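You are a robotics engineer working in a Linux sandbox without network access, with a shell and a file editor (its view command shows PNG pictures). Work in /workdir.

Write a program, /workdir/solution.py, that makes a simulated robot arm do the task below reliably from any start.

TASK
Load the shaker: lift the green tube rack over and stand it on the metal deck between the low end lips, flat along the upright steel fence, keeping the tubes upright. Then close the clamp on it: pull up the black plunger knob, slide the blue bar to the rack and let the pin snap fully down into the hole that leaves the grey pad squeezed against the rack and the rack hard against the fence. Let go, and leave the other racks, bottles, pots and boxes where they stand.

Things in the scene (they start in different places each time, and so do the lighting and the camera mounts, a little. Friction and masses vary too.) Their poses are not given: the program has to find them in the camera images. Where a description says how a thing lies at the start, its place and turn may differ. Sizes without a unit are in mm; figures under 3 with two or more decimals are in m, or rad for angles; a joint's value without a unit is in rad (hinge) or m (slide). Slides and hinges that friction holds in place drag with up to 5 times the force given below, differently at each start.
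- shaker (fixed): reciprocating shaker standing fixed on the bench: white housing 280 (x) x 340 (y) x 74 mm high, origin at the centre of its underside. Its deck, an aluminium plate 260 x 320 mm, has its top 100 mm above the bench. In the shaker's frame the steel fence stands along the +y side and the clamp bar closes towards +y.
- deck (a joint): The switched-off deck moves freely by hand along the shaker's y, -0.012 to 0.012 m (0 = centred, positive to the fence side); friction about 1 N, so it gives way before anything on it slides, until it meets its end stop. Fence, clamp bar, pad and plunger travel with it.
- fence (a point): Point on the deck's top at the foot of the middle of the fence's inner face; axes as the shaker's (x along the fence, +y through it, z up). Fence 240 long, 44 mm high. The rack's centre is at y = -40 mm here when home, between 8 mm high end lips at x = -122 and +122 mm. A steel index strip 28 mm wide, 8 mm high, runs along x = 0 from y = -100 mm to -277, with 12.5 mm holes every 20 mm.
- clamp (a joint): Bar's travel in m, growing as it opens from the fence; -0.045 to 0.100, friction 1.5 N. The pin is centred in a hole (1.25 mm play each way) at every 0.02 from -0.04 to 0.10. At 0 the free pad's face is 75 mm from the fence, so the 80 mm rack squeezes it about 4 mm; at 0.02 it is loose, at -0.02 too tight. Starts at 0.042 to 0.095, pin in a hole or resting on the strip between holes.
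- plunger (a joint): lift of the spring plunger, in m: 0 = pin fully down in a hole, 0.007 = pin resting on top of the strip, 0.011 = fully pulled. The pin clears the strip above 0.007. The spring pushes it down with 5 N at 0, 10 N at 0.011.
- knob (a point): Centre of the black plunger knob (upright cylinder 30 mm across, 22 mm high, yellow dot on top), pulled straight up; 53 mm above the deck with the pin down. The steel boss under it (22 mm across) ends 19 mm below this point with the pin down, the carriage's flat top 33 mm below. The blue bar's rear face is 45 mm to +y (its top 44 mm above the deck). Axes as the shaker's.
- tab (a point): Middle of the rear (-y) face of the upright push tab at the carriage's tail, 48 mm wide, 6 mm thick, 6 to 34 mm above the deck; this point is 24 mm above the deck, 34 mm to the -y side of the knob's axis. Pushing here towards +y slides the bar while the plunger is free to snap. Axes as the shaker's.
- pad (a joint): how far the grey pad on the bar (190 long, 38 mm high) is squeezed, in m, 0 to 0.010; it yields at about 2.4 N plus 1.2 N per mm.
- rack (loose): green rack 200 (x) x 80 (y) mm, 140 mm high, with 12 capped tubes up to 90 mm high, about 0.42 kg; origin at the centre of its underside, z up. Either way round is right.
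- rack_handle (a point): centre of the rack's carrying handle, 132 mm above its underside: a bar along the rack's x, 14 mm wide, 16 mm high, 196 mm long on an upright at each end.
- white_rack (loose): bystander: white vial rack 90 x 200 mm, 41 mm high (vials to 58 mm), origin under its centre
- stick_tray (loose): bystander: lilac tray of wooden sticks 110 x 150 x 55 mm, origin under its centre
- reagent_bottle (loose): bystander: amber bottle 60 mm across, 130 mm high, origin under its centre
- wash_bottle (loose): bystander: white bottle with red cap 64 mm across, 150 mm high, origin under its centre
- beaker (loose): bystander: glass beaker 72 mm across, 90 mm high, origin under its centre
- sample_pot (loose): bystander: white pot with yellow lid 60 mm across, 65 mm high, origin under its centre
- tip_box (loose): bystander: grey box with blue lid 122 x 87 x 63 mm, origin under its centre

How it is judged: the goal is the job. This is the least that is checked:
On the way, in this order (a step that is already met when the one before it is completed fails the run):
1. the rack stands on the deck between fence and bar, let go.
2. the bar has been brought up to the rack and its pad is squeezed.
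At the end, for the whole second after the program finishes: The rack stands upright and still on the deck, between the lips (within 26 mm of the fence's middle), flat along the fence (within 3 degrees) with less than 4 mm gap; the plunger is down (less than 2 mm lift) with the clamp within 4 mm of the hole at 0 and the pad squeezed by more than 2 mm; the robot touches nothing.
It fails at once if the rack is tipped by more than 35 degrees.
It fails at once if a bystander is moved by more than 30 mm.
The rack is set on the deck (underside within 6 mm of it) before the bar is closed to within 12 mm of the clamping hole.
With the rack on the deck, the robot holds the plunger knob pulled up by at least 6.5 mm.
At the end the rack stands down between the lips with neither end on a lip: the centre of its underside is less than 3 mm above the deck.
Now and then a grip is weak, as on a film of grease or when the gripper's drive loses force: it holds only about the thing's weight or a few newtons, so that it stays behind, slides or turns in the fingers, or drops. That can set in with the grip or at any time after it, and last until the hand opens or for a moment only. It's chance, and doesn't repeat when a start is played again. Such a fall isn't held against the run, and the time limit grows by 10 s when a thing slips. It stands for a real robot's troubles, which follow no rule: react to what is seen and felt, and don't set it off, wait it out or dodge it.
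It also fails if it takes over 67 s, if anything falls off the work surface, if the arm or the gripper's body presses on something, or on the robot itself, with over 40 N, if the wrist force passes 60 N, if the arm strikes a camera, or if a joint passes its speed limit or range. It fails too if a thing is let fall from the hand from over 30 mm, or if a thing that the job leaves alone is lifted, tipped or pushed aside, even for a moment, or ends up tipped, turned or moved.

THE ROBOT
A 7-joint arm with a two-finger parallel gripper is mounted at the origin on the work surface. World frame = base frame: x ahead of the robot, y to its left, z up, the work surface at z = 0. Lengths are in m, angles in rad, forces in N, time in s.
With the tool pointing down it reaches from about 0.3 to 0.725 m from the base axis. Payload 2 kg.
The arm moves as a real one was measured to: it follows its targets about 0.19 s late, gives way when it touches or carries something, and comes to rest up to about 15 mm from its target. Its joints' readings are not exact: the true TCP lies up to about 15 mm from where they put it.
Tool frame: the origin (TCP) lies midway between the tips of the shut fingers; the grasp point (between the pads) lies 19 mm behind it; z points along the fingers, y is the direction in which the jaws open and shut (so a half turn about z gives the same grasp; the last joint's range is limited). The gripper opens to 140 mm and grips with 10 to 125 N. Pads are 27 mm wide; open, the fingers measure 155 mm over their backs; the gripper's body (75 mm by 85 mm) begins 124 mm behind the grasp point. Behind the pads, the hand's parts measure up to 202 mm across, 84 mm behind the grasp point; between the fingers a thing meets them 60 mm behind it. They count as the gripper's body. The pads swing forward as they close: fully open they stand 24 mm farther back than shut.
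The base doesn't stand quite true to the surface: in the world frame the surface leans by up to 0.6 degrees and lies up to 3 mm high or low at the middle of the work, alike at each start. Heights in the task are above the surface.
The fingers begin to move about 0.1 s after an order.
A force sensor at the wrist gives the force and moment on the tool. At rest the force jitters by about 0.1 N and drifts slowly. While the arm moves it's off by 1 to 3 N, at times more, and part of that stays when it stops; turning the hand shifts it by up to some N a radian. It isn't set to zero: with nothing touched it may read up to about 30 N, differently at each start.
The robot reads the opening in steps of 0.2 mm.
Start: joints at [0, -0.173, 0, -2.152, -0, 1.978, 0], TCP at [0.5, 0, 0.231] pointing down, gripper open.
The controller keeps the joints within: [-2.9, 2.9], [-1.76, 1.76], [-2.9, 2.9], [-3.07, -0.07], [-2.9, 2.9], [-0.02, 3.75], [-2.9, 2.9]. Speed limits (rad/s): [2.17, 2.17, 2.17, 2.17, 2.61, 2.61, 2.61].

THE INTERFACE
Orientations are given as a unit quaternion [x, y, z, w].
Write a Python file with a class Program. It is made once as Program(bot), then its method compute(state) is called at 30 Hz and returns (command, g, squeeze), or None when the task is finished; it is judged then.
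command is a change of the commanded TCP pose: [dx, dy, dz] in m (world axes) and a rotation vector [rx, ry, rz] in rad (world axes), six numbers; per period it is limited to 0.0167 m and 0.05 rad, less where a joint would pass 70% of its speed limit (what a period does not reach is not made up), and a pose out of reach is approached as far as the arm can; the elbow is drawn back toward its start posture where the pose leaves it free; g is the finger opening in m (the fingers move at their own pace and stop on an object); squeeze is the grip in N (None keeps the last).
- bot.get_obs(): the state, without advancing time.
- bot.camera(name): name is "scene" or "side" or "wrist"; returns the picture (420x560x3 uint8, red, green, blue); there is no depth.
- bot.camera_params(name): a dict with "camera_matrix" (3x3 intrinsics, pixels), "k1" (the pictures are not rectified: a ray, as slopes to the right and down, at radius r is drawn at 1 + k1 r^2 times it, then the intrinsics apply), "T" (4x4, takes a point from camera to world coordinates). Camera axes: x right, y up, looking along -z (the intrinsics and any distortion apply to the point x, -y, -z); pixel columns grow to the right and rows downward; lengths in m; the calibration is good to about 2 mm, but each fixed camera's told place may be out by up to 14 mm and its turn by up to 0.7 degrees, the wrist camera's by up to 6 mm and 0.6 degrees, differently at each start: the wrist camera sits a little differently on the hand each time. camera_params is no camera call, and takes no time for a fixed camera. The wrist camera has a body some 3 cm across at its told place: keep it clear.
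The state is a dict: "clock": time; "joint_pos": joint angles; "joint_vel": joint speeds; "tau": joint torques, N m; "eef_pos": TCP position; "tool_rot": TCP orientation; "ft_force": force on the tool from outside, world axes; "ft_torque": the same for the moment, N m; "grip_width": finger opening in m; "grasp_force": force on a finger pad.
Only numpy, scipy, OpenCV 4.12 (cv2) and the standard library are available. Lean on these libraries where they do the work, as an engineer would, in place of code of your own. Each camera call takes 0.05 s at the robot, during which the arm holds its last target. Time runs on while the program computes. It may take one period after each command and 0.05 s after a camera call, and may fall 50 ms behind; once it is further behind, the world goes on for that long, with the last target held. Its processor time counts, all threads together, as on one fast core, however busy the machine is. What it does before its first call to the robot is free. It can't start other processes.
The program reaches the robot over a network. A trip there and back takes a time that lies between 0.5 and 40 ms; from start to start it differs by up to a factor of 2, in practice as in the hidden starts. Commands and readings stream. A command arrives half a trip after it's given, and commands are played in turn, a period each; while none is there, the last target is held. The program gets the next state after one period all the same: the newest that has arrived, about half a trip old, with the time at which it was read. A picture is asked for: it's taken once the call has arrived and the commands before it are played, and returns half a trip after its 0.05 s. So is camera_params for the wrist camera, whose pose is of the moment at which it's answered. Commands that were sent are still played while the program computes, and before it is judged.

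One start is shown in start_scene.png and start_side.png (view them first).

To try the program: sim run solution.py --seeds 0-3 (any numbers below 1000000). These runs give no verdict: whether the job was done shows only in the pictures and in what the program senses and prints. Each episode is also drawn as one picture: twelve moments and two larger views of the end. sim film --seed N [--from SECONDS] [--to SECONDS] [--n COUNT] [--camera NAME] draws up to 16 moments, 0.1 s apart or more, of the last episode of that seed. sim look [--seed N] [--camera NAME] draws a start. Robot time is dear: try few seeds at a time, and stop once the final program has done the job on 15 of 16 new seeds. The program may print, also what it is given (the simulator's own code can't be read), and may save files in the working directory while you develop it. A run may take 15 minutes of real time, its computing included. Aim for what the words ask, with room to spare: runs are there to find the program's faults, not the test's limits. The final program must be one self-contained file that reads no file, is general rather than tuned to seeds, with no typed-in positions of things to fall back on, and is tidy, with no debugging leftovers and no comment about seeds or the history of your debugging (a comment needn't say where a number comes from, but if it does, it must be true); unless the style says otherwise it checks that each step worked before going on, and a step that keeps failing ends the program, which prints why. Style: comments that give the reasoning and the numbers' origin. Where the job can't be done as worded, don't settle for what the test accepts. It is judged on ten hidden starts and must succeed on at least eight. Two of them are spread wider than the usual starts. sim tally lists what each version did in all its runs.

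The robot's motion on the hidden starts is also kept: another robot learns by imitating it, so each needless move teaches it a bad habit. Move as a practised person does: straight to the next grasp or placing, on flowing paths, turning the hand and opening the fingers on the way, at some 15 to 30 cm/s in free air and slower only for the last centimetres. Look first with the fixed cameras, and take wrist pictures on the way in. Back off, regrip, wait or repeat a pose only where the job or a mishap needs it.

View /workdir/start_scene.png

View /workdir/start_side.png

```bash
cd /workdir; ls -la; sim --help; sim run --help; sim look --help; sim film --help; nproc; python3 -V; python3 -c "import matplotlib; print(matplotlib.__version__)"
```

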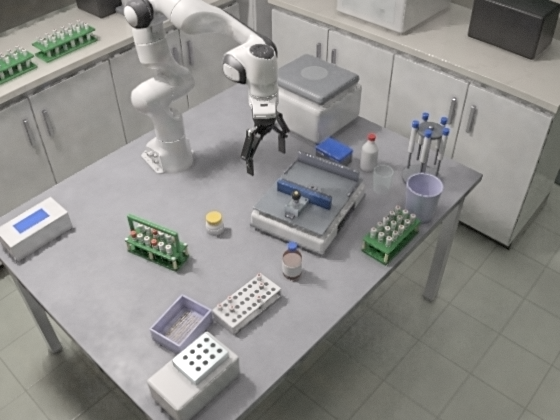

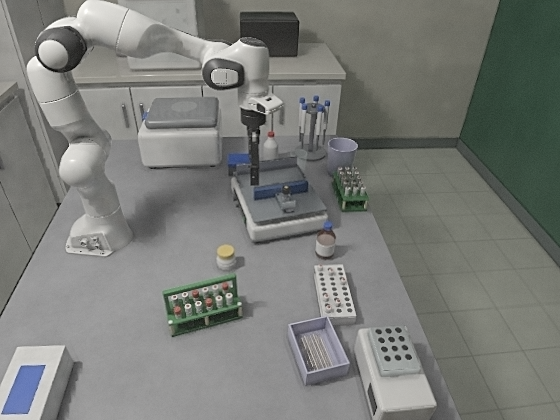

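```text
total 636
drwxr-xr-x  3 agent agent   4096 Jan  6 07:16 .
drwxr-xr-x 23 root  root    4096 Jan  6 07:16 ..
drwxr-xr-x  2 agent agent   4096 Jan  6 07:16 pics
-rw-r--r--  1 agent agent 318662 Jan  1  1970 start_scene.png
-rw-r--r--  1 agent agent 318852 Jan  1  1970 start_side.png
usage: sim [-h] {run,look,film,tally} ...

positional arguments:
  {run,look,film,tally}

options:
  -h, --help            show this help message and exit
usage: sim run [-h] [--seeds SEEDS] [--film] program

positional arguments:
  program

options:
  -h, --help     show this help message and exit
  --seeds SEEDS
  --film
usage: sim look [-h] [--seed SEED] [--camera CAMERA]

options:
  -h, --help       show this help message and exit
  --seed SEED
  --camera CAMERA
usage: sim film [-h] [--seed SEED] [--from START] [--to STOP] [--n N]
                [--camera CAMERA]

options:
  -h, --help       show this help message and exit
  --seed SEED
  --from START
  --to STOP
  --n N
  --camera CAMERA
4
Python 3.13.15
Traceback (most recent call last):
  File "<string>", line 1, in <module>
    import matplotlib; print(matplotlib.__version__)
    ^^^^^^^^^^^^^^^^^
ModuleNotFoundError: No module named 'matplotlib'
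```

```bash
cd /workdir; for s in 0 1 2; do sim look --seed $s; done; sim look --seed 0 --camera wrist; ls pics; python3 -c "import cv2, scipy, numpy; print(cv2.__version__, scipy.__version__, numpy.__version__)"; sim tally
```

```text
picture: /workdir/pics/look_1.png
picture: /workdir/pics/look_2.png
picture: /workdir/pics/look_3.png
picture: /workdir/pics/look_4.png
look_1.png
look_2.png
look_3.png
look_4.png
4.12.0 1.16.1 2.3.5
no runs yet
```

View /workdir/pics/look_1.png

View /workdir/pics/look_2.png

View /workdir/pics/look_3.png

View /workdir/pics/look_4.png

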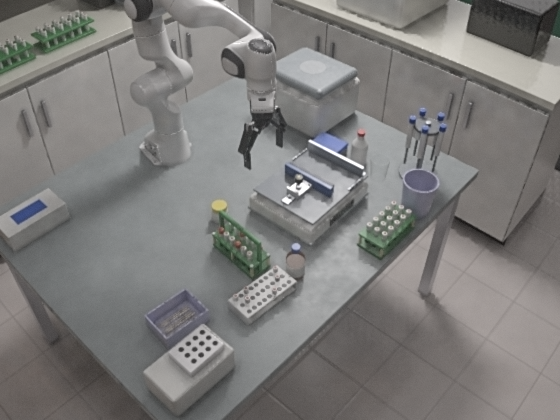

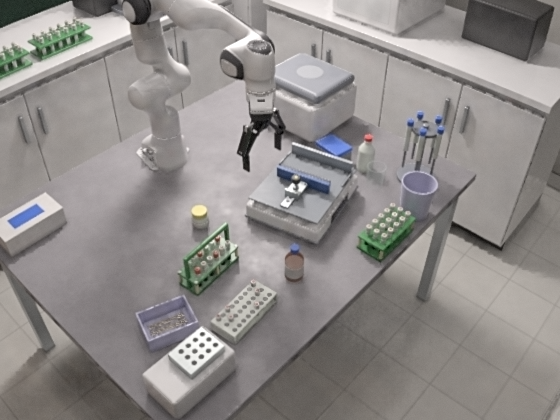

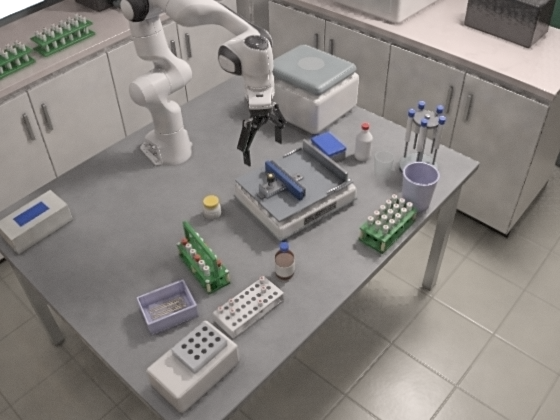

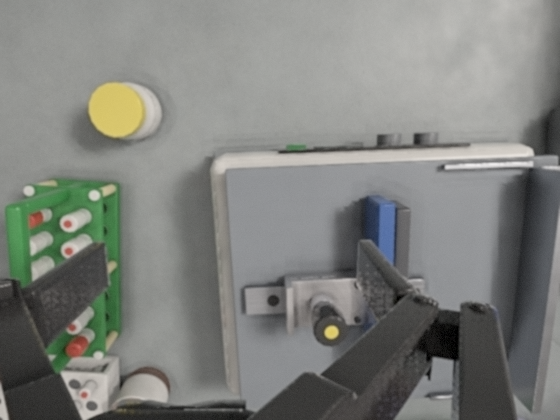

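```bash
cd /workdir; mkdir -p data; cat > probe0.py <<'E'
import numpy as np, pickle, time, os
class Program:
    def __init__(s, bot):
        s.bot=bot
    def compute(s, st):
        d={'st':st}
        for c in ('scene','side','wrist'):
            d[c]=(s.bot.camera(c), s.bot.camera_params(c))
        n=len([f for f in os.listdir('/workdir/data') if f.startswith('s_')])
        pickle.dump(d,open('/workdir/data/s_%d_%d.pk'%(n,os.getpid()),'wb'))
        np.set_printoptions(precision=4,suppress=True)
        print(n,os.getpid())
        if n==0:
            print(st)
            for c in ('scene','side','wrist'): print(c,d[c][1])
        return None
E
time sim run probe0.py --seeds 0-3; ls data pics
```

```text
seed 0: ran (1.61 s)
  peaks (forces smoothed over 0.04 s; joint_speed as a share of its limit): {'wrist_N': 0.02, 'joint_speed': 0.0}
  printed:
    2 1102
seed 1: ran (1.61 s)
  peaks (forces smoothed over 0.04 s; joint_speed as a share of its limit): {'wrist_N': 0.02, 'joint_speed': 0.0}
  printed:
    0 1103
    {'clock': 0.0, 'joint_pos': array([ 0.    , -0.1731,  0.    , -2.1537,  0.    ,  1.9785, -0.    ]), 'joint_vel': array([-0.0014,  0.0003,  0.0022,  0.0007,  0.0006,  0.0008,  0.0008]), 'tau': array([ -0.0298, -25.7516,  -0.1955,  24.2063,   0.6689,   2.6456,
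             0.0855]), 'eef_pos': array([0.4992, 0.    , 0.2301]), 'tool_rot': array([ 1.    ,  0.    , -0.0011, -0.    ]), 'ft_force': array([ 0.8796, -6.3423, -2.7817]), 'ft_torque': array([-0.0161,  0.0276, -0.0934]), 'grasp_force': 0.0, 'grip_width': 0.139957}
    scene {'camera_matrix': array([[568.9833,   0.    , 277.3833],
           [  0.    , 568.9833, 206.8625],
           [  0.    ,   0.    ,   1.    ]]), 'k1': -0.1706545251660912, 'T': array([[ 0.7422, -0.4498,  0.4967,  1.5158],
           [ 0.6701,  0.49  , -0.5575, -1.0531],
           [ 0.0074,  0.7467,  0.6651,  1.3486],
           [ 0.    ,  0.    ,  0.    ,  1.    ]])}
    side {'camera_matrix': array([[407.7741,   0.    , 277.8522],
           [  0.    , 407.7741, 213.1229],
           [  0.    ,   0.    ,   1.    ]]), 'k1': -0.07217243849071635, 'T': array([[ 0.9898,  0.108 , -0.0925,  0.4742],
           [-0.139 ,  0.5979, -0.7894, -1.0811],
           [-0.0299,  0.7943,  0.6068,  0.9191],
           [ 0.    ,  0.    ,  0.    ,  1.    ]])}
    wrist {'camera_matrix': array([[374.6109,   0.    , 273.8189],
           [  0.    , 374.6109, 207.47  ],
           [  0.    ,   0.    ,   1.    ]]), 'k1': -0.026310750201439508, 'T': array([[-0.0002, -0.9767, -0.2144,  0.4274],
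           [ 1.    , -0.0002, -0.    ,  0.0242],
           [-0.    , -0.2144,  0.9767,  0.4534],
           [ 0.    ,  0.    ,  0.    ,  1.    ]])}
seed 2: ran (1.61 s)
  peaks (forces smoothed over 0.04 s; joint_speed as a share of its limit): {'wrist_N': 0.02, 'joint_speed': 0.0}
  printed:
    1 1104
seed 3: ran (1.61 s)
  peaks (forces smoothed over 0.04 s; joint_speed as a share of its limit): {'wrist_N': 0.02, 'joint_speed': 0.0}
  printed:
    3 1106
4 run
data:
s_0_1103.pk
s_1_1104.pk
s_2_1102.pk
s_3_1106.pk

pics:
look_1.png
look_2.png
look_3.png
look_4.png

real	0m16.659s
user	0m0.053s
sys	0m0.028s
```

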